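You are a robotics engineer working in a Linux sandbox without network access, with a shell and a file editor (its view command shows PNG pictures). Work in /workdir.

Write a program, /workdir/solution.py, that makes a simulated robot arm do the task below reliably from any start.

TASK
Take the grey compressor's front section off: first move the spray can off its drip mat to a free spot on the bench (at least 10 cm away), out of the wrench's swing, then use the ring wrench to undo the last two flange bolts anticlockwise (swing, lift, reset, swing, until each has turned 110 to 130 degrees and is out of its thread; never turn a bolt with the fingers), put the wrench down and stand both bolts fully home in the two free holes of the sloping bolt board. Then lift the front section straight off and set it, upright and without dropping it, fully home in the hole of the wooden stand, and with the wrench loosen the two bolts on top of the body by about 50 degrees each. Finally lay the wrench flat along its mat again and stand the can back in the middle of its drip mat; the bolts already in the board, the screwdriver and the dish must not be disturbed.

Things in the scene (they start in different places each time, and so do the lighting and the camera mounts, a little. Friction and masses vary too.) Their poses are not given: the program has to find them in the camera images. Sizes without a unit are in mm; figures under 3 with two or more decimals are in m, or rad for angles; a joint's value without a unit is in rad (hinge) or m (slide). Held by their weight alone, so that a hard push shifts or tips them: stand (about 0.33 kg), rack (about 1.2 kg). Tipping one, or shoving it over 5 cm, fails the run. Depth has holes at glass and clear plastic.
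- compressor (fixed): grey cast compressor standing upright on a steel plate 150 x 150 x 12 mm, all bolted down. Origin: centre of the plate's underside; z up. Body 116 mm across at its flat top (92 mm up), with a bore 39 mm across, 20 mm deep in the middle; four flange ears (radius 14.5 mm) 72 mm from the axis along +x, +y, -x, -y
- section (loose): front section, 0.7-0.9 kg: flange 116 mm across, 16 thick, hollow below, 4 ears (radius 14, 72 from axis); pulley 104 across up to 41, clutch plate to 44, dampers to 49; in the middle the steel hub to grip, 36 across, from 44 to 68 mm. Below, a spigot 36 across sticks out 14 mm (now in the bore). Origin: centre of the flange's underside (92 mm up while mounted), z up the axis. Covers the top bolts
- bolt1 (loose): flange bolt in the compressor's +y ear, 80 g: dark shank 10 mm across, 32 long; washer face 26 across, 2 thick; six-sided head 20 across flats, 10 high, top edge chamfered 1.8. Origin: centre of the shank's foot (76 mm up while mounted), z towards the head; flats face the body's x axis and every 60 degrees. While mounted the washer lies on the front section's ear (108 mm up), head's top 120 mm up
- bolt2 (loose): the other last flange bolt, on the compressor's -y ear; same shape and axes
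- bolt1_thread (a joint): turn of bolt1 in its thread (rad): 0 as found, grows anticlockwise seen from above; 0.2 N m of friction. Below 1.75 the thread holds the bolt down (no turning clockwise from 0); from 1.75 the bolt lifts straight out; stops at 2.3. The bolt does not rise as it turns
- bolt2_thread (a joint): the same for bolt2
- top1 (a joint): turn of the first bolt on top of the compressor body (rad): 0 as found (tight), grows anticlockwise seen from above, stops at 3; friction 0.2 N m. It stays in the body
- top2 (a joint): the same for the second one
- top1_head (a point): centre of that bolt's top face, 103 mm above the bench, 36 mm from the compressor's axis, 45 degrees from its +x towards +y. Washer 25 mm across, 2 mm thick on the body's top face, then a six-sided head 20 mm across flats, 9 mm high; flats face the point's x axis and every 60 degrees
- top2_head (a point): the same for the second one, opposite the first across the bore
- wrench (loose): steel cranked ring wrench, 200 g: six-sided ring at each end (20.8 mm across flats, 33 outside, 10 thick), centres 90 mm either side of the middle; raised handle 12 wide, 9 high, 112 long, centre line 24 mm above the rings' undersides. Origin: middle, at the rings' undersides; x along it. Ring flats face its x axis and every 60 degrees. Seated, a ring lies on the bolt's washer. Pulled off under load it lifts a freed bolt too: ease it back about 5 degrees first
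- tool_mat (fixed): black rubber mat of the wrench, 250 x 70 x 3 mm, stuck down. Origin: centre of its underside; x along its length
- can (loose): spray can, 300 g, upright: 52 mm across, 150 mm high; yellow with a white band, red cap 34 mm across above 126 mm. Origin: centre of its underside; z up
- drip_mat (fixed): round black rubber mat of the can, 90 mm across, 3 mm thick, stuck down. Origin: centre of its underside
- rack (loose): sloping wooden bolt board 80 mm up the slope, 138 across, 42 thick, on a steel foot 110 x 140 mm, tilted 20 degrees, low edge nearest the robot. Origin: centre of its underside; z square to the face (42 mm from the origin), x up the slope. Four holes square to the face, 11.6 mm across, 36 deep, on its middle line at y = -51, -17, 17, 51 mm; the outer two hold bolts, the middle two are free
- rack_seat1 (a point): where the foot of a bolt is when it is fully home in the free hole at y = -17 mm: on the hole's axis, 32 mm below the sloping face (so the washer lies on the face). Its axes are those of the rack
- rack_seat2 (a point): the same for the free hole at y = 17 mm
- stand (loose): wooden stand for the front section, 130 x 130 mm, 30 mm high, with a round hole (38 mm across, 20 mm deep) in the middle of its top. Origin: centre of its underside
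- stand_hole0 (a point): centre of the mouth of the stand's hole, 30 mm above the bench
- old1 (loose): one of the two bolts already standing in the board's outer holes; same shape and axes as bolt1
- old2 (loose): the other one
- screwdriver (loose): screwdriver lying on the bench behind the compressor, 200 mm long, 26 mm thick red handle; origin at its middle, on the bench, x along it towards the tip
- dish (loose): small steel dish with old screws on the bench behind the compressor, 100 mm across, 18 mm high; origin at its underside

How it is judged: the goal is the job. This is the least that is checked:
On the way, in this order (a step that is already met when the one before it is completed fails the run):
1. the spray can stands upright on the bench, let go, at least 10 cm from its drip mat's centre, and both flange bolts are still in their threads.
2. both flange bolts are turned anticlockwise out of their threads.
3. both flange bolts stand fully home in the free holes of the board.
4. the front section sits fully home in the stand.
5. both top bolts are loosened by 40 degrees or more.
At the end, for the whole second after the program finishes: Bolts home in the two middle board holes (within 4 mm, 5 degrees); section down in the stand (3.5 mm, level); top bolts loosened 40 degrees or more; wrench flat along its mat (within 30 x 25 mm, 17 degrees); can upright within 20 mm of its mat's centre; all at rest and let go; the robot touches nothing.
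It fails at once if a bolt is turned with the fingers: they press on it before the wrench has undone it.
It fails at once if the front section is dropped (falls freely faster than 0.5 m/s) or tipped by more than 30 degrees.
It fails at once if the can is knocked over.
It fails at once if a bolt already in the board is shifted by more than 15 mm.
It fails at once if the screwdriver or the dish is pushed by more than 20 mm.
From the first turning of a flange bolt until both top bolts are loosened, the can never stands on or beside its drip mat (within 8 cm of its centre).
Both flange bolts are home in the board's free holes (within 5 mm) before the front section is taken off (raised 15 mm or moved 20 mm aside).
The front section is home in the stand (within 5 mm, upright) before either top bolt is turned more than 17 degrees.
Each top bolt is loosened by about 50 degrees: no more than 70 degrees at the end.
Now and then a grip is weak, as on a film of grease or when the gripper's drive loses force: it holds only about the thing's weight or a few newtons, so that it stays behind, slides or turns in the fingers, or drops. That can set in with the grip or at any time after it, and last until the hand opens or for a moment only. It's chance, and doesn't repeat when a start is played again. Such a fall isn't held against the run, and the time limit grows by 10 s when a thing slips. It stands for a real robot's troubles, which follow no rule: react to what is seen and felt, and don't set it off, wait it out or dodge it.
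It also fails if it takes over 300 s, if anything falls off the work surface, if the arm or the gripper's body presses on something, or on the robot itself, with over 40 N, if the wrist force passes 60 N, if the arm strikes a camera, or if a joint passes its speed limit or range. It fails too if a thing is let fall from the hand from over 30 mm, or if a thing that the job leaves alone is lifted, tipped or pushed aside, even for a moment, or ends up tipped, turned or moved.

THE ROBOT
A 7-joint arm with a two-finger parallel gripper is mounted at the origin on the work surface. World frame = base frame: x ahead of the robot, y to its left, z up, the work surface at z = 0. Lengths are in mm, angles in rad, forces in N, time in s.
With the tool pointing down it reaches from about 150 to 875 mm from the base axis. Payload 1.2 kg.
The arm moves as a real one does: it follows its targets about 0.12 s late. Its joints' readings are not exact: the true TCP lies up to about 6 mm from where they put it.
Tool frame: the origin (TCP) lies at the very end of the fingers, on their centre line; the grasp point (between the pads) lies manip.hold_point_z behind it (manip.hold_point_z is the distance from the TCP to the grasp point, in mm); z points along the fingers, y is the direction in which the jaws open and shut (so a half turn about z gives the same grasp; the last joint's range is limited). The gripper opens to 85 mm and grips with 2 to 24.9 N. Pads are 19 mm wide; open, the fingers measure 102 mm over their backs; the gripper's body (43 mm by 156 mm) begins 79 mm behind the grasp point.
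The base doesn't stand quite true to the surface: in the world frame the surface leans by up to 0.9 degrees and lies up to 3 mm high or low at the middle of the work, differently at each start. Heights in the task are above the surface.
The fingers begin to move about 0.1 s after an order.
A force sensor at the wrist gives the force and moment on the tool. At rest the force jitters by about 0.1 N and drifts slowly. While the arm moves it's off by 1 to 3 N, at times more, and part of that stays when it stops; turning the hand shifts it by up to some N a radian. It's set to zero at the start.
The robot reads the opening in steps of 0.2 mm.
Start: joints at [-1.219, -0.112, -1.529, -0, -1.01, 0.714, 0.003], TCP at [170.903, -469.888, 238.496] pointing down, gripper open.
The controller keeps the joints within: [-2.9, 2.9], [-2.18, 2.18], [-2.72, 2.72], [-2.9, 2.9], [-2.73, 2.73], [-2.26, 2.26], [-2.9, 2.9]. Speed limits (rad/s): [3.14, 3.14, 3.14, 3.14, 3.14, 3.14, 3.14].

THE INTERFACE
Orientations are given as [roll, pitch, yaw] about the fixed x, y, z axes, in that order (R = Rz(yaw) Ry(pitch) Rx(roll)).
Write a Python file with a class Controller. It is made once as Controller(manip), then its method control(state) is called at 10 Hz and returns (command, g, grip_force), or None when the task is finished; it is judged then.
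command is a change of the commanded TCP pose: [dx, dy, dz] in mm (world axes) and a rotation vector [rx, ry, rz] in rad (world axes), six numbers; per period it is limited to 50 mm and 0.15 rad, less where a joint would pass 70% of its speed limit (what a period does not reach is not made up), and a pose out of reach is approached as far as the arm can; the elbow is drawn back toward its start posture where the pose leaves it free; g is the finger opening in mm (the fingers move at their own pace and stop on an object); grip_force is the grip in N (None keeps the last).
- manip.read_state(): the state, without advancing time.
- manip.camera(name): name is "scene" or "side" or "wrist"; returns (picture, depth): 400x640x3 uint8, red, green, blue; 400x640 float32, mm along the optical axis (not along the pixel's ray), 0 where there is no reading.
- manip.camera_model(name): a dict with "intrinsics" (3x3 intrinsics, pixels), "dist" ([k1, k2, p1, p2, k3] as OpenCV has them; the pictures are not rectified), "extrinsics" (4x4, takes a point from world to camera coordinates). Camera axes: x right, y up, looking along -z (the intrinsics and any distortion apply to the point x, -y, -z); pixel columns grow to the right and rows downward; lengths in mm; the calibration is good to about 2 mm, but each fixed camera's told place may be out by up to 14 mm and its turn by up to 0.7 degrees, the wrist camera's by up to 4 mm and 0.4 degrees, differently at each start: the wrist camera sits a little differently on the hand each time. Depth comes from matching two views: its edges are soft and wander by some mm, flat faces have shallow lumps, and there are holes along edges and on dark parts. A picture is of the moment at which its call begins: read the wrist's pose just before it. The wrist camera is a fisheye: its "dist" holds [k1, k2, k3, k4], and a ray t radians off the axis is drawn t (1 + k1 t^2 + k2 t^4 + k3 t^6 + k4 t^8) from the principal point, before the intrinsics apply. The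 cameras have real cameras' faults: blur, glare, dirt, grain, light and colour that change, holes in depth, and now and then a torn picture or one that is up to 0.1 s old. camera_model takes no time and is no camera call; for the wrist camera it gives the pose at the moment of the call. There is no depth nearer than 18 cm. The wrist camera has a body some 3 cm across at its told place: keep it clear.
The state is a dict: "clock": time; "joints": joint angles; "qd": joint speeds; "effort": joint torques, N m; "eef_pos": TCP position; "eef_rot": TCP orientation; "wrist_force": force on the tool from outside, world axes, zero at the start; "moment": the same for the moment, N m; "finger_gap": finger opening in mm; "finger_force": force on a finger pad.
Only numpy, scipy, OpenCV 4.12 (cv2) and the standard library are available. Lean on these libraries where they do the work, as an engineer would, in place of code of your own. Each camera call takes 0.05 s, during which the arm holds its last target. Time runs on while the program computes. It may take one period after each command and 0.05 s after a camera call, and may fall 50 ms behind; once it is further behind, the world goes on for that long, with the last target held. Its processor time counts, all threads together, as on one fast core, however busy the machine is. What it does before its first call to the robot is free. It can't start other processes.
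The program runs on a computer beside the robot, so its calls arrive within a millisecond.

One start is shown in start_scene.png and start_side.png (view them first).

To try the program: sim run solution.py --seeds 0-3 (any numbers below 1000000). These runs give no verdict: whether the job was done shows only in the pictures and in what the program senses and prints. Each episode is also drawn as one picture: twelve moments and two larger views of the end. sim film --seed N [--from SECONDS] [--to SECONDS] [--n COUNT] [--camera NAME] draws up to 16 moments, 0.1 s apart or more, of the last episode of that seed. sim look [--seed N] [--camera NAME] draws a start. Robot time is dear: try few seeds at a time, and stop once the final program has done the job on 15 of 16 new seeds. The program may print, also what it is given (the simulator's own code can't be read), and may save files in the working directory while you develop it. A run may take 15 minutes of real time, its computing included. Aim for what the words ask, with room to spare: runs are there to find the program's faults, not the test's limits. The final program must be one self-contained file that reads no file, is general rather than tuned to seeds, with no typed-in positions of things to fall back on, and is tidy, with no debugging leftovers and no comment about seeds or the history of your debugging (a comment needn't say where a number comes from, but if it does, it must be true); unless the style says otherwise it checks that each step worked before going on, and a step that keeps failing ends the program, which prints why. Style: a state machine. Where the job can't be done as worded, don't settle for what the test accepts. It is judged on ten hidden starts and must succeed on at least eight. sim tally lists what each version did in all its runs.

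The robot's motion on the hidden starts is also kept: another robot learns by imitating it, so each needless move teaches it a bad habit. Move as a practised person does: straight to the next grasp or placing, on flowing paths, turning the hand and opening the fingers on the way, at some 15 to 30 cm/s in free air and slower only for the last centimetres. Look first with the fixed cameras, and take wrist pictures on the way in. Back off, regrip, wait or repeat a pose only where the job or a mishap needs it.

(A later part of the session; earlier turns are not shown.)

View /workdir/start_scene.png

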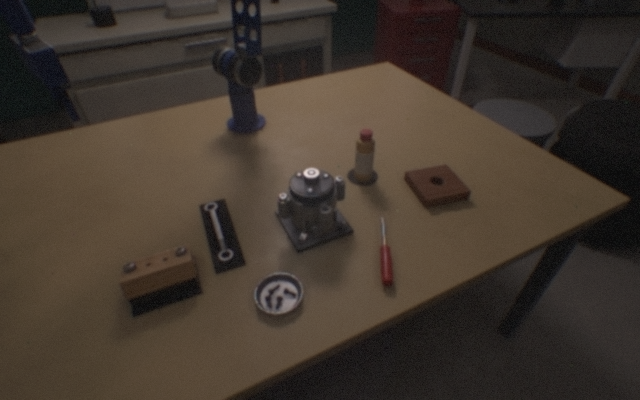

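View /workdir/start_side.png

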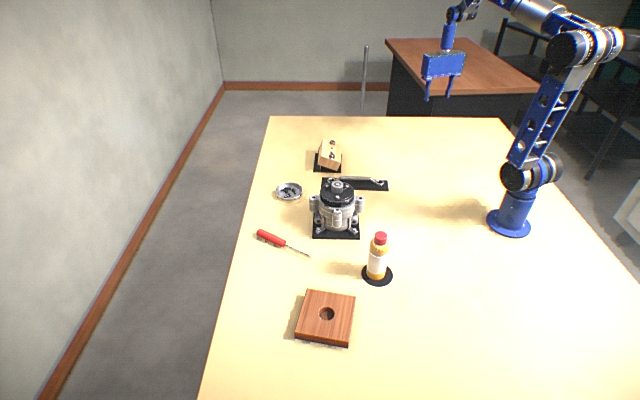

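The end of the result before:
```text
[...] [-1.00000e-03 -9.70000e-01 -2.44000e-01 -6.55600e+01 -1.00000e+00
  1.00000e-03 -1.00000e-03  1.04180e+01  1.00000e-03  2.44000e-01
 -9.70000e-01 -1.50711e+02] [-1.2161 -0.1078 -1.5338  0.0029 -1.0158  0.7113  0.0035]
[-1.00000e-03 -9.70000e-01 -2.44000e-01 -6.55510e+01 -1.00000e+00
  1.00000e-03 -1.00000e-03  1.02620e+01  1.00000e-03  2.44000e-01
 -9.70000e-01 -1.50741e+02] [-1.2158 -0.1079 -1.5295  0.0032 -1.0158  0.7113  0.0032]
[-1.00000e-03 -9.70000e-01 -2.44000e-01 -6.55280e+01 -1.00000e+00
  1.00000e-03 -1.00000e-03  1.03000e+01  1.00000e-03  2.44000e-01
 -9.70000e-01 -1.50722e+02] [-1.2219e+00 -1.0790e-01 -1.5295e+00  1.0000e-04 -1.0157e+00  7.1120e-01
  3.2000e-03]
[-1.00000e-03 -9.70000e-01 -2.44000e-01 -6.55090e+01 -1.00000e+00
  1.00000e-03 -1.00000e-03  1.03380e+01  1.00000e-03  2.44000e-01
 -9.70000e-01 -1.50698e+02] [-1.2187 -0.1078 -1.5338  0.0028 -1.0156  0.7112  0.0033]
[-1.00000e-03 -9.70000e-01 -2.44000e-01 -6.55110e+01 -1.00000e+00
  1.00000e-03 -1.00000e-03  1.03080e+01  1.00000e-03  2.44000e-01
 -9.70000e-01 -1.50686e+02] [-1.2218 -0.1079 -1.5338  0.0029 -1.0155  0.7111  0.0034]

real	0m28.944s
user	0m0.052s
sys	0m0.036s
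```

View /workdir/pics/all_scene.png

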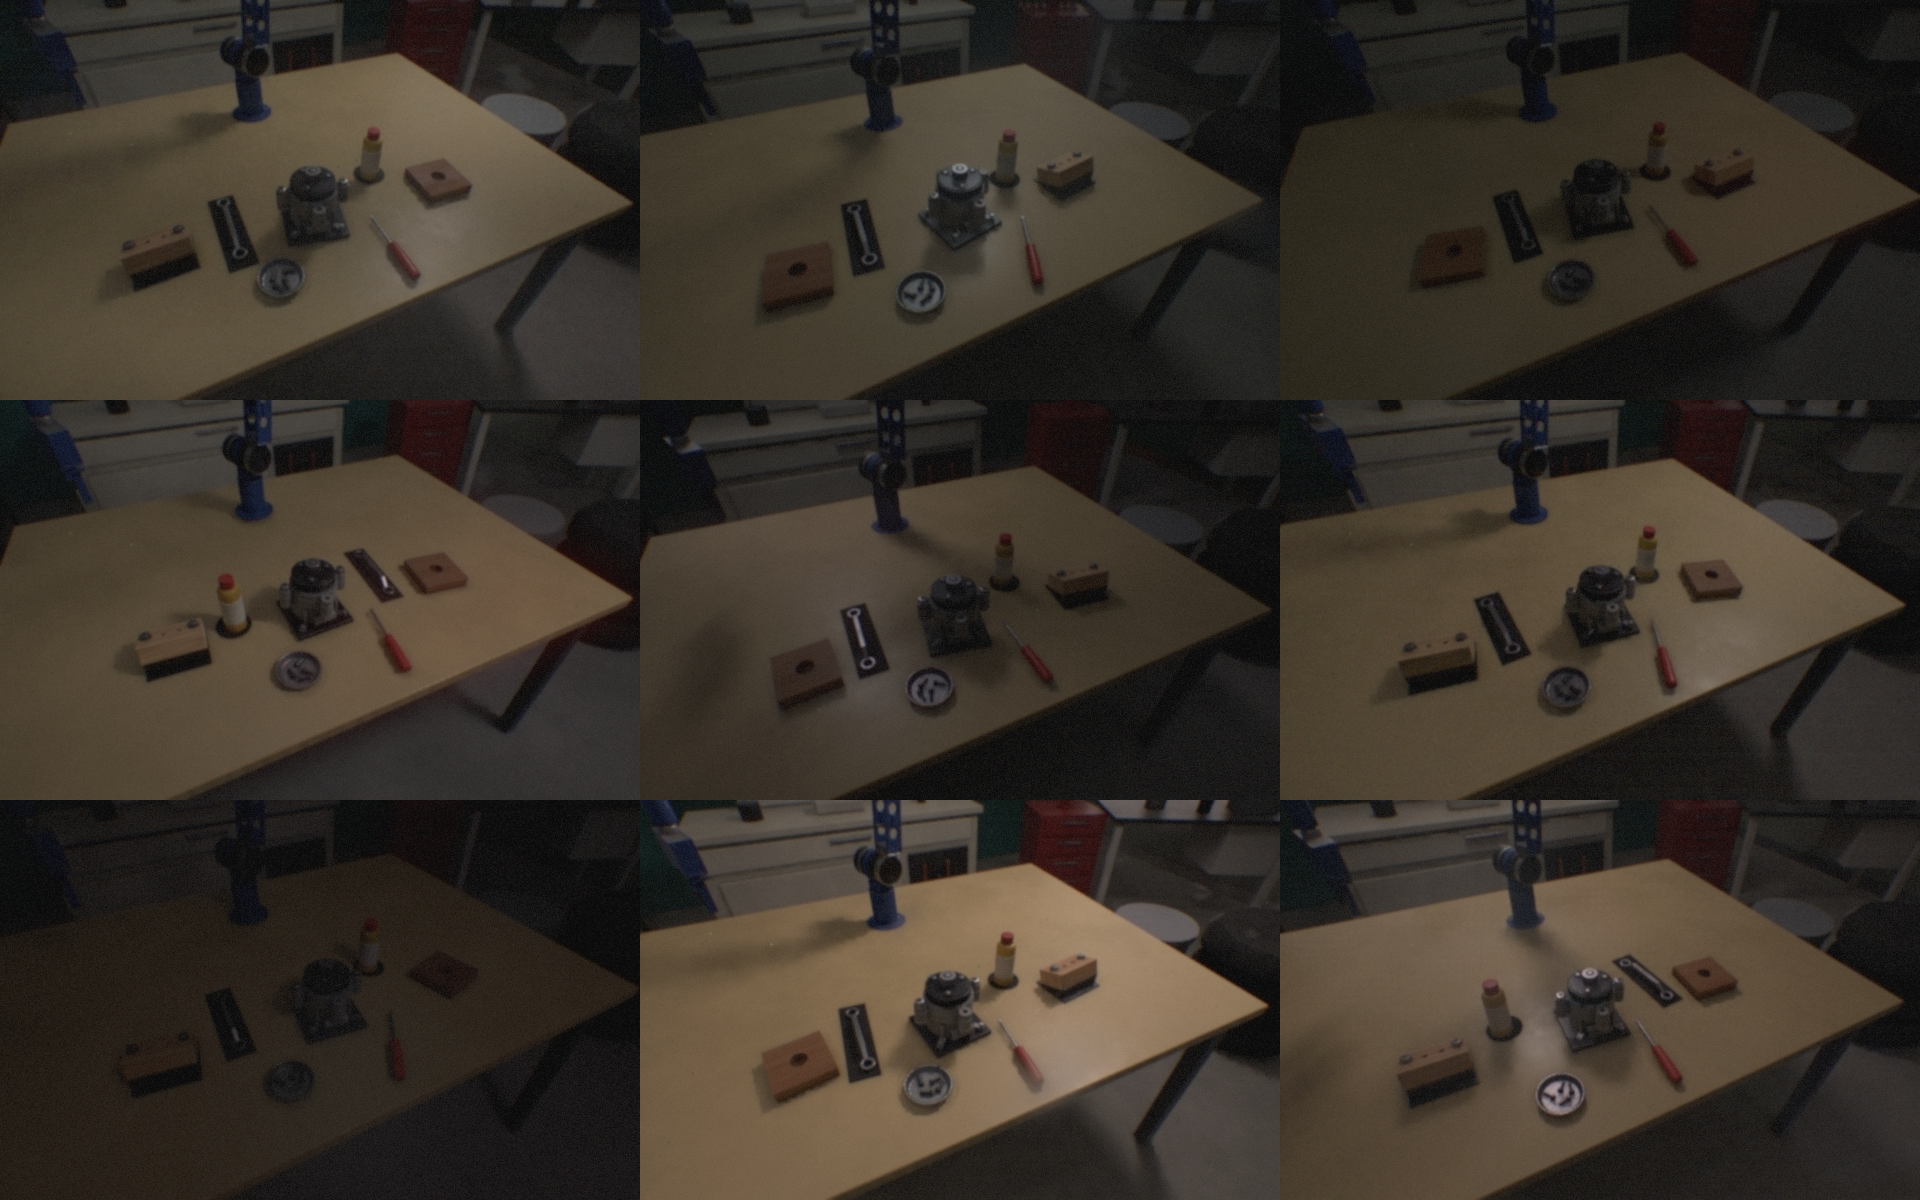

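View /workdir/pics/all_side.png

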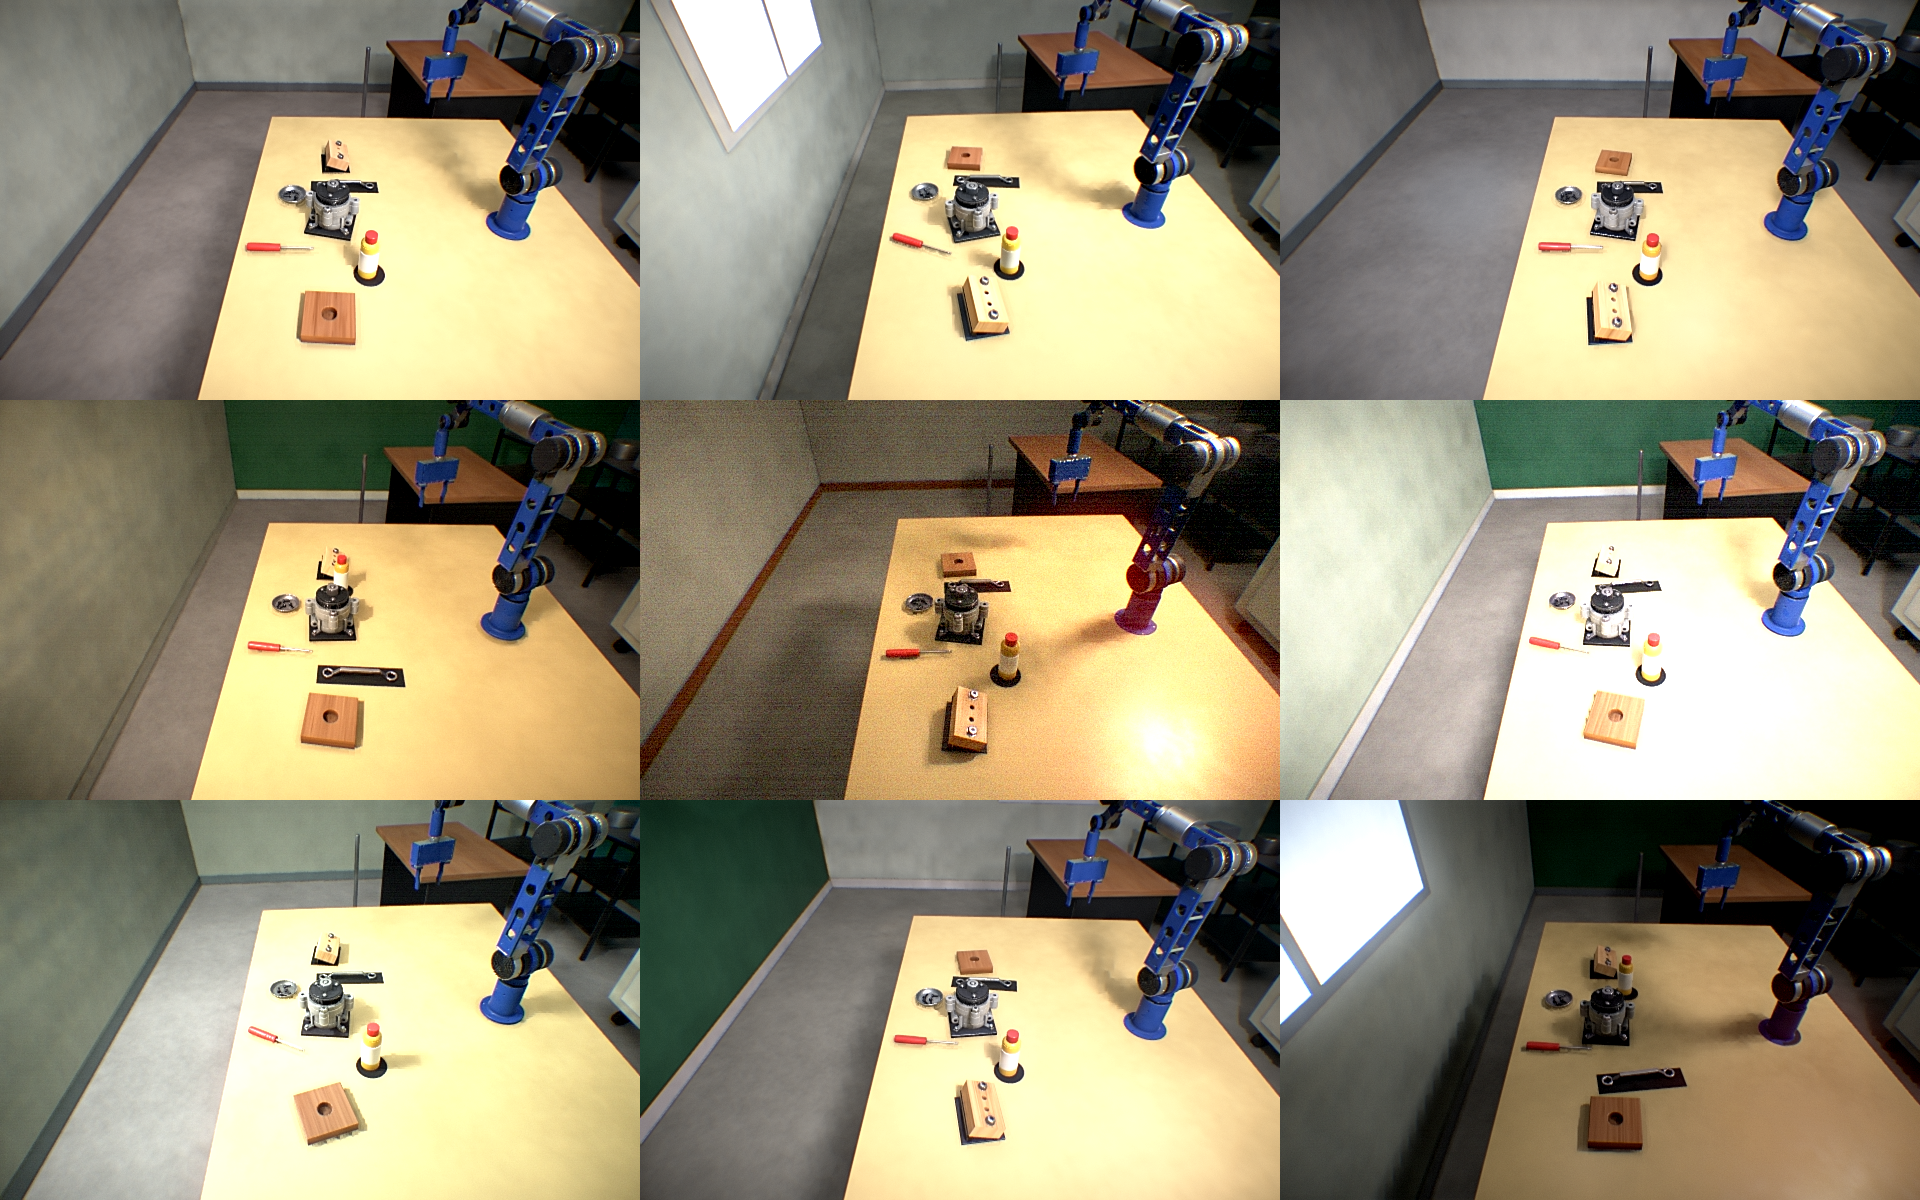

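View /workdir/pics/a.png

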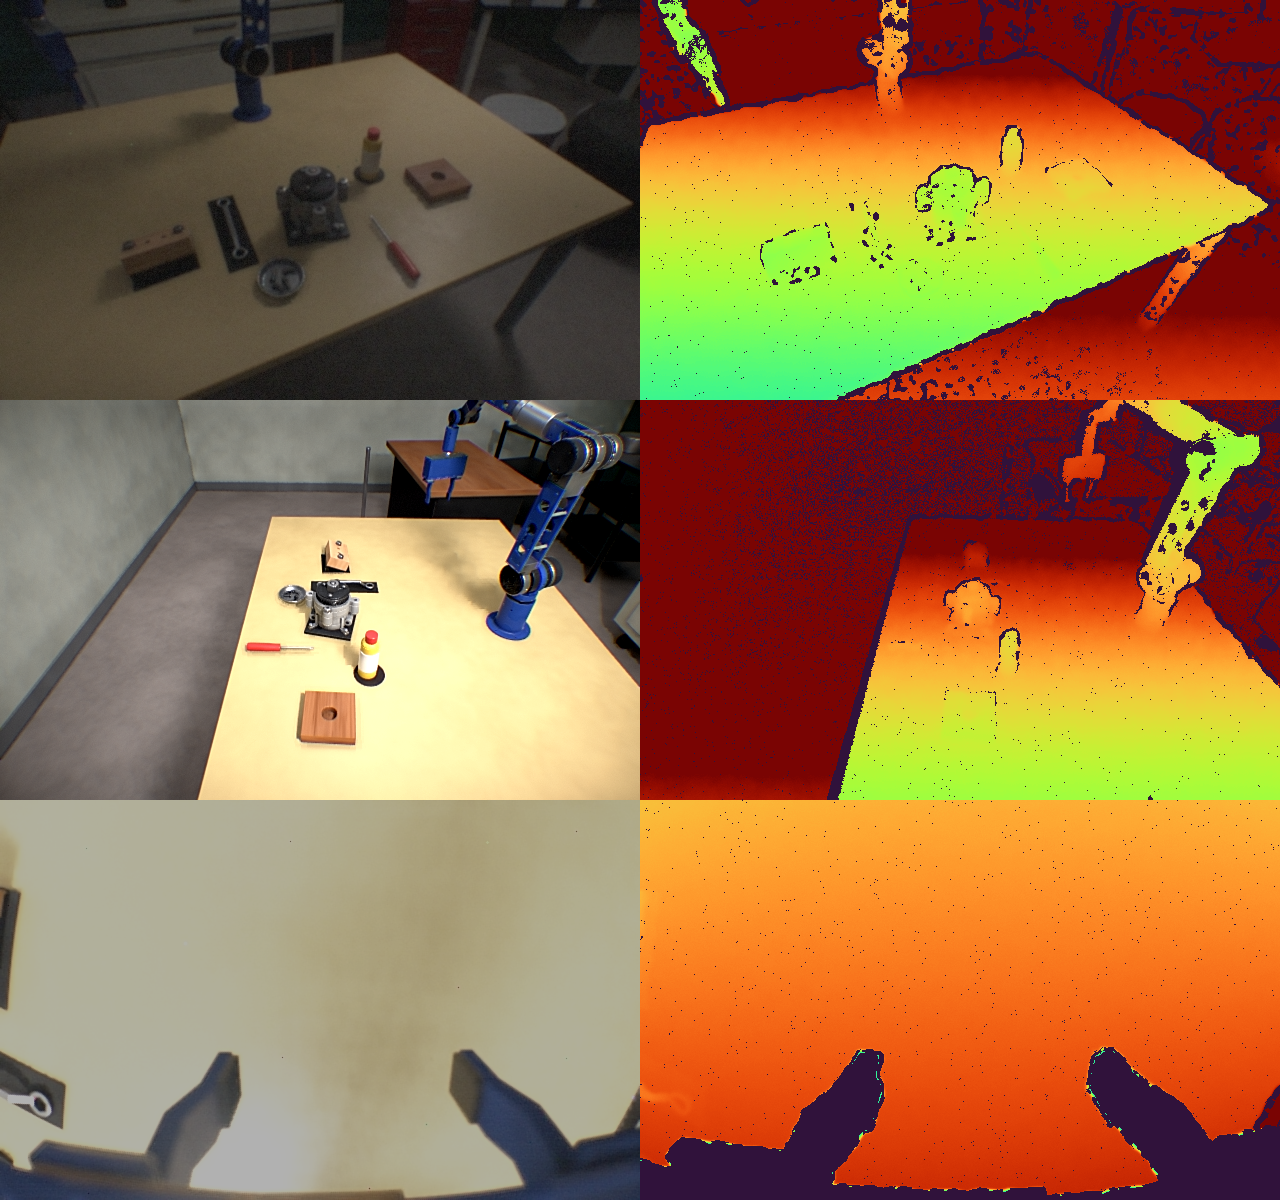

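```bash
cd /workdir; cat > dev/v1.py <<'E'
import pickle,glob,numpy as np,cv2,os
fs=sorted(glob.glob('data/g_*.pkl'),key=os.path.getmtime)
rows=[]
for f in [fs[i] for i in (0,3,4,6)]:
    d=pickle.load(open(f,'rb')); row=[]
    for n in ('scene','side'):
        m,ims=d[n]; im,dp=ims[0]
        uv=np.stack(np.meshgrid(np.arange(640.),np.arange(400.)),-1).reshape(-1,1,2)
        xy=cv2.undistortPoints(uv,m['intrinsics'],m['dist']).reshape(-1,2)
        z=dp.ravel();pc=np.c_[xy[:,0]*z,-xy[:,1]*z,-z]
        T=np.linalg.inv(m['extrinsics']);P=pc@T[:3,:3].T+T[:3,3]
        ok=(z>0)&(P[:,0]>150)&(P[:,0]<850)&(abs(P[:,1])<600)
        s=ok&(abs(P[:,2])<30)
        for t in (15,8,5):
            c=np.linalg.lstsq(np.c_[P[s,:2],np.ones(s.sum())],P[s,2],rcond=None)[0]
            h=P[:,2]-P[:,:2]@c[:2]-c[2]; s=ok&(abs(h)<t)
        print(n,T[:3,3].round(),np.degrees(c[:2]).round(2),(c[2]+c[0]*500).round(1),h[s].std())
        H=np.full((175,300),-20.);np.maximum.at(H,(((P[ok,0]-150)/4).astype(int),((P[ok,1]+600)/4).astype(int)),h[ok])
        row.append(cv2.resize(cv2.applyColorMap(((H+20)*1.4).clip(0,255).astype('u1'),cv2.COLORMAP_TURBO),(480,280),interpolation=0))
        X,Y=np.meshgrid(150+2.5*np.arange(280),-600+2.5*np.arange(480),indexing='ij')
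        W=np.stack([X,Y,c[0]*X+c[1]*Y+c[2]],-1).reshape(-1,3);q=(W@m['extrinsics'][:3,:3].T+m['extrinsics'][:3,3])*[1,-1,-1]
        px=cv2.projectPoints(q,np.zeros(3),np.zeros(3),m['intrinsics'],m['dist'])[0].reshape(280,480,2).astype('f4')
        o=cv2.remap(im[...,::-1],px,None,1);row.append((o*(170/np.median(o))).clip(0,255).astype('u1'))
    rows.append(np.hstack(row))
cv2.imwrite('pics/a.png',np.vstack(rows))
E
python3 dev/v1.py
```

View /workdir/pics/a.png

```text
scene [1160. -264.  659.] [-0.48  0.96] 16.3 1.926721190868558
side [619. 877. 804.] [-0.57  0.71] -7.8 2.238945584383713
scene [1169. -262.  644.] [0.96 0.03] -11.2 1.891089811962545
side [586. 912. 800.] [ 0.99 -0.39] 7.7 2.264462758202525
scene [1180. -235.  644.] [-0.98 -0.22] 15.5 1.8995182675791409
side [640. 869. 825.] [-0.99  0.05] -7.1 2.259393503630268
scene [1146. -275.  618.] [0.05 0.88] 2.7 1.8461138046070726
side [593. 874. 831.] [0.34 0.75] 0.7 2.277071223789476
```

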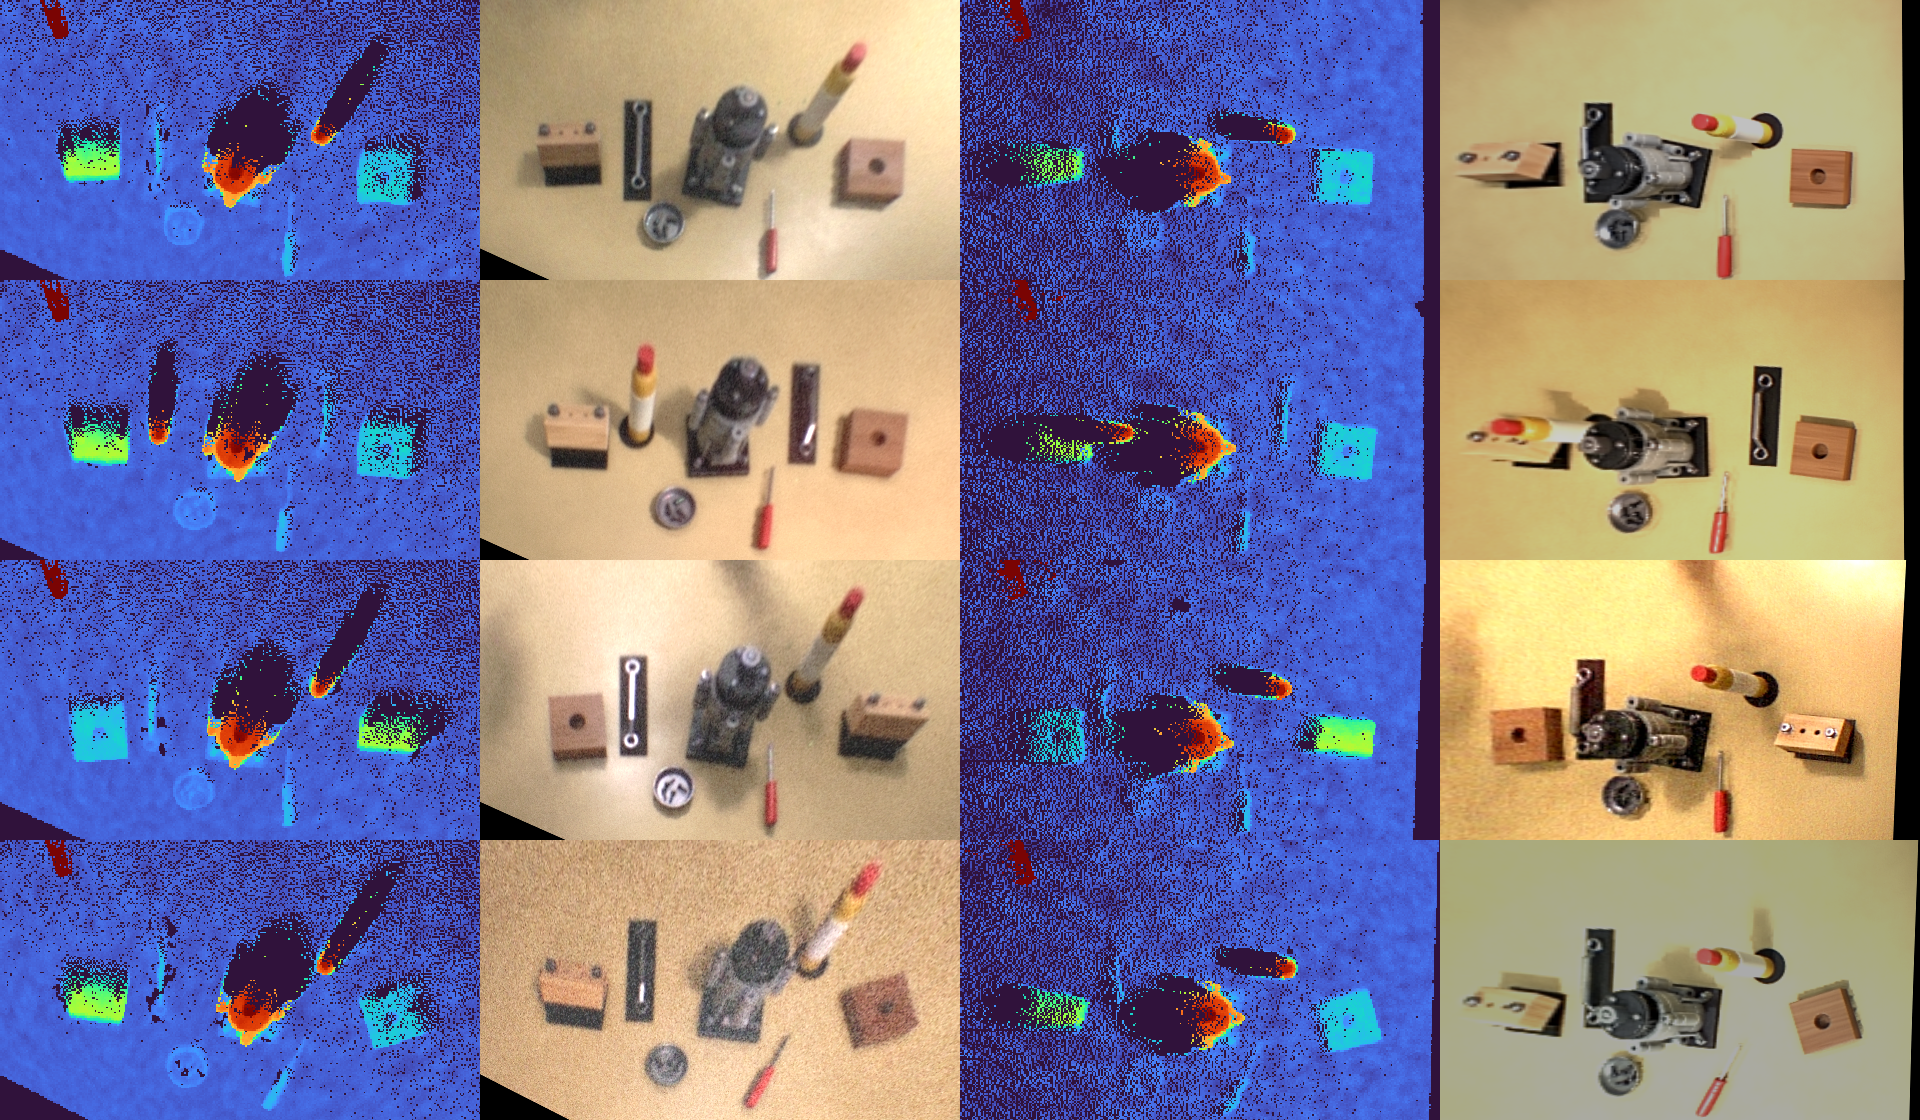

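```bash
cd /workdir; cat > dev/coarse.py <<'E'
import numpy as np, cv2
from scipy import ndimage
from scipy.spatial.transform import Rotation
def coarse(m,im,dp):
    uv=np.stack(np.meshgrid(np.arange(640.),np.arange(400.)),-1).reshape(-1,1,2)
    xy=cv2.undistortPoints(uv,m['intrinsics'],m['dist']).reshape(-1,2)
    z=dp.ravel();pc=np.c_[xy[:,0]*z,-xy[:,1]*z,-z]
    T=np.linalg.inv(m['extrinsics']);P=pc@T[:3,:3].T+T[:3,3]
    ok=(z>0)&(P[:,0]>200)&(P[:,0]<850)&(abs(P[:,1])<600)
    P=P[ok];s=abs(P[:,2])<35
    for t in (15,8,5):
        c=np.linalg.lstsq(np.c_[P[s,:2],np.ones(s.sum())],P[s,2],rcond=None)[0]
        h=P[:,2]-P[:,:2]@c[:2]-c[2]; s=abs(h)<t
    k=(h>12)&(h<190);P=P[k];h=h[k];ij=((P[:,:2]-[200,-600])/4).astype(int)
    G=np.zeros((165,300),'u1');G[ij[:,0],ij[:,1]]=1
    L,n=ndimage.label(cv2.dilate(G,np.ones((3,3),'u1')));l=L[ij[:,0],ij[:,1]];out={}
    for i in range(1,n+1):
        q=P[l==i];hh=h[l==i]
        if len(q)<60: continue
        (cx,cy),wh,a=cv2.minAreaRect(q[:,:2].astype('f4'));top=np.percentile(hh,95);w,ln=sorted(wh)
        if top>110: out['comp' if ln>100 else 'can']=q[hh>top-8,:2].mean(0)
        elif top>50: out['rack']=np.array([cx,cy])
        elif w>110 and top>25: out['stand']=np.array([cx,cy])
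        elif ln>90 and w<45 and cx<620: out['wrench']=np.array([cx,cy])
    return out
E
cat dev/coarse.py > dev/survey.py; cat >> dev/survey.py <<'E'
import pickle
R=Rotation
class Controller:
    def __init__(s,m):
        s.m=m;s.g=s.run();s.log=[];s.pics=[];s.gap=85
    def control(s,st):
        s.st=st
        if not s.log: s.p=st['eef_pos'].copy();s.R=R.from_euler('xyz',st['eef_rot'])
        s.log.append((st,s.p.copy(),s.R.as_matrix(),s.gap))
        try: c=next(s.g)
        except StopIteration:
            pickle.dump((s.log,s.pics,s.o),open('data/s_%d.pkl'%abs(s.m.camera_model('scene')['extrinsics'][0][3]*1000),'wb'));return None
        return c,s.gap,20
    def snap(s,tag):
        st=s.m.read_state();m=s.m.camera_model('wrist');im,dp=s.m.camera('wrist');s.pics.append((tag,st,m,im,dp))
    def go(s,p,yaw,w=5):
        p=np.array(p,float);Rg=R.from_euler('xyz',[np.pi,0,yaw]);dp=p-s.p;dr=(Rg*s.R.inv()).as_rotvec()
        n=int(max(np.linalg.norm(dp)/20,np.linalg.norm(dr)/.08,5));u=np.linspace(0,1,n+1);u=np.diff(u*u*(3-2*u))
        for k in u:
            s.p=s.p+dp*k;s.R=R.from_rotvec(dr*k)*s.R
            yield np.r_[dp*k,dr*k]
        for i in range(w): yield np.zeros(6)
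    def run(s):
        o=s.o=coarse(s.m.camera_model('scene'),*s.m.camera('scene'));print(o)
        s.snap('start');pi=np.pi
        for n in sorted(o,key=lambda n:o[n][1]):
            x,y=o[n]
            yield from s.go([x-20,y,230],pi);s.snap(n+'_hi')
            if n=='can':
                yield from s.go([x,y,180],pi);s.snap(n)
            if n=='wrench':
                s.gap=40
                yield from s.go([x,y,130],pi);s.snap(n)
                yield from s.go([x,y,50],pi);s.snap(n)
            if n=='stand':
                yield from s.go([x-70,y,130],pi);s.snap(n)
            if n=='rack':
                s.gap=20
                yield from s.go([x-40,y,130],pi);s.snap(n)
            if n=='comp':
                s.gap=12
                yield from s.go([x-40,y,185],pi);s.snap(n)
                yield from s.go([x-90,y+72,165],pi);s.snap(n)
                yield from s.go([x-45,y+150,150],pi-1.05);s.snap(n)
                yield from s.go([x,y+162,150],pi-1.57);s.snap(n)
                yield from s.go([x-90,y+72,185],pi,0)
                yield from s.go([x-90,y-72,165],pi);s.snap(n)
                yield from s.go([x-45,y-150,175],pi+1.05);s.snap(n)
            yield from s.go([s.p[0],s.p[1],230],pi,0);s.gap=85
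E
time sim run dev/survey.py --seeds 4-6; ls -la data pics
cat > dev/v2.py <<'E'
import pickle,glob,numpy as np,cv2,os
for i,f in enumerate(sorted(glob.glob('data/s_*.pkl'))):
    log,pics,o=pickle.load(open(f,'rb'))
    ims=[cv2.putText(p[3][...,::-1].copy(),f'{j} {p[0]}',(5,20),0,.6,(0,0,255),2) for j,p in enumerate(pics) if p[0] not in('start','stand_hi','rack_hi','wrench_hi','comp_hi')]
    ims+=[ims[0]*0]*12
    cv2.imwrite(f'pics/s{i}.png',np.vstack([np.hstack(ims[i:i+3]) for i in (0,3,6,9)]))
E
python3 dev/v2.py
```

View /workdir/pics/s0.png

View /workdir/pics/s1.png

```text
seed 4: ran (27.52 s, 0.23 s of it while the program computed)
  peaks (forces smoothed over 0.04 s; joint_speed as a share of its limit): {'wrist_N': 2.03, 'joint_speed': 0.43}
  printed:
    {'comp': array([5.91990212e+02, 4.65845552e-01]), 'wrench': array([ 523.58282471, -219.62771606]), 'stand': array([ 572.58764648, -354.77957153]), 'rack': array([568.08850098, 386.94512939])}
seed 5: ran (27.88 s, 0.48 s of it while the program computed)
  peaks (forces smoothed over 0.04 s; joint_speed as a share of its limit): {'wrist_N': 2.08, 'joint_speed': 0.43}
  printed:
    {'comp': array([597.75400092,   3.24410979]), 'wrench': array([ 525.62512207, -234.98434448]), 'stand': array([569.62512207, 360.21087646]), 'rack': array([ 564.79833984, -382.46035767])}
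seed 6: ran (28.15 s, 0.65 s of it while the program computed)
  peaks (forces smoothed over 0.04 s; joint_speed as a share of its limit): {'wrist_N': 2.17, 'joint_speed': 0.43}
  printed:
    {'comp': array([597.32874059,  -7.14579729]), 'wrench': array([484.69314575, 213.64993286]), 'stand': array([555.4619751 , 368.06628418]), 'rack': array([ 566.51641846, -377.51104736])}
seed 4 drawn, picture: /workdir/pics/film_13_4.png
seed 5 drawn, picture: /workdir/pics/film_13_5.png
seed 6 drawn, picture: /workdir/pics/film_13_6.png
3 run
data:
total 236880
drwxr-xr-x 2 agent agent     4096 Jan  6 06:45 .
drwxr-xr-x 5 agent agent     4096 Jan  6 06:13 ..
-rw-r--r-- 1 agent agent 16130760 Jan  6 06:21 g_219033.pkl
-rw-r--r-- 1 agent agent 16130760 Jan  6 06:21 g_235502.pkl
-rw-r--r-- 1 agent agent 16130760 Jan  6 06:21 g_240497.pkl
-rw-r--r-- 1 agent agent 16130760 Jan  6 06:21 g_249347.pkl
-rw-r--r-- 1 agent agent 16130760 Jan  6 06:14 g_249600.pkl
-rw-r--r-- 1 agent agent 16130760 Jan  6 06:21 g_249984.pkl
-rw-r--r-- 1 agent agent 16130760 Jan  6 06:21 g_264986.pkl
-rw-r--r-- 1 agent agent 16130760 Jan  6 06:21 g_269770.pkl
-rw-r--r-- 1 agent agent 16130760 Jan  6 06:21 g_269997.pkl
-rw-r--r-- 1 agent agent 16130760 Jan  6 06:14 g_275133.pkl
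-rw-r--r-- 1 agent agent 27069977 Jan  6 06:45 s_249347.pkl
-rw-r--r-- 1 agent agent 27069289 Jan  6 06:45 s_249984.pkl
-rw-r--r-- 1 agent agent 27070665 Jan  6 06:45 s_269770.pkl

pics:
total 15404
drwxr-xr-x 2 agent agent    4096 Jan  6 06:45 .
drwxr-xr-x 5 agent agent    4096 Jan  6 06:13 ..
-rw-r--r-- 1 agent agent 3189604 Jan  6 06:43 a.png
-rw-r--r-- 1 agent agent 3625988 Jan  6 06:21 all_scene.png
-rw-r--r-- 1 agent agent 3447457 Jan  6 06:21 all_side.png
-rw-r--r-- 1 agent agent 1809320 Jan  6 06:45 film_13_4.png
-rw-r--r-- 1 agent agent 1848790 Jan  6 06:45 film_13_5.png
-rw-r--r-- 1 agent agent 1833382 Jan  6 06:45 film_13_6.png

real	0m56.166s
user	0m0.037s
sys	0m0.008s
```

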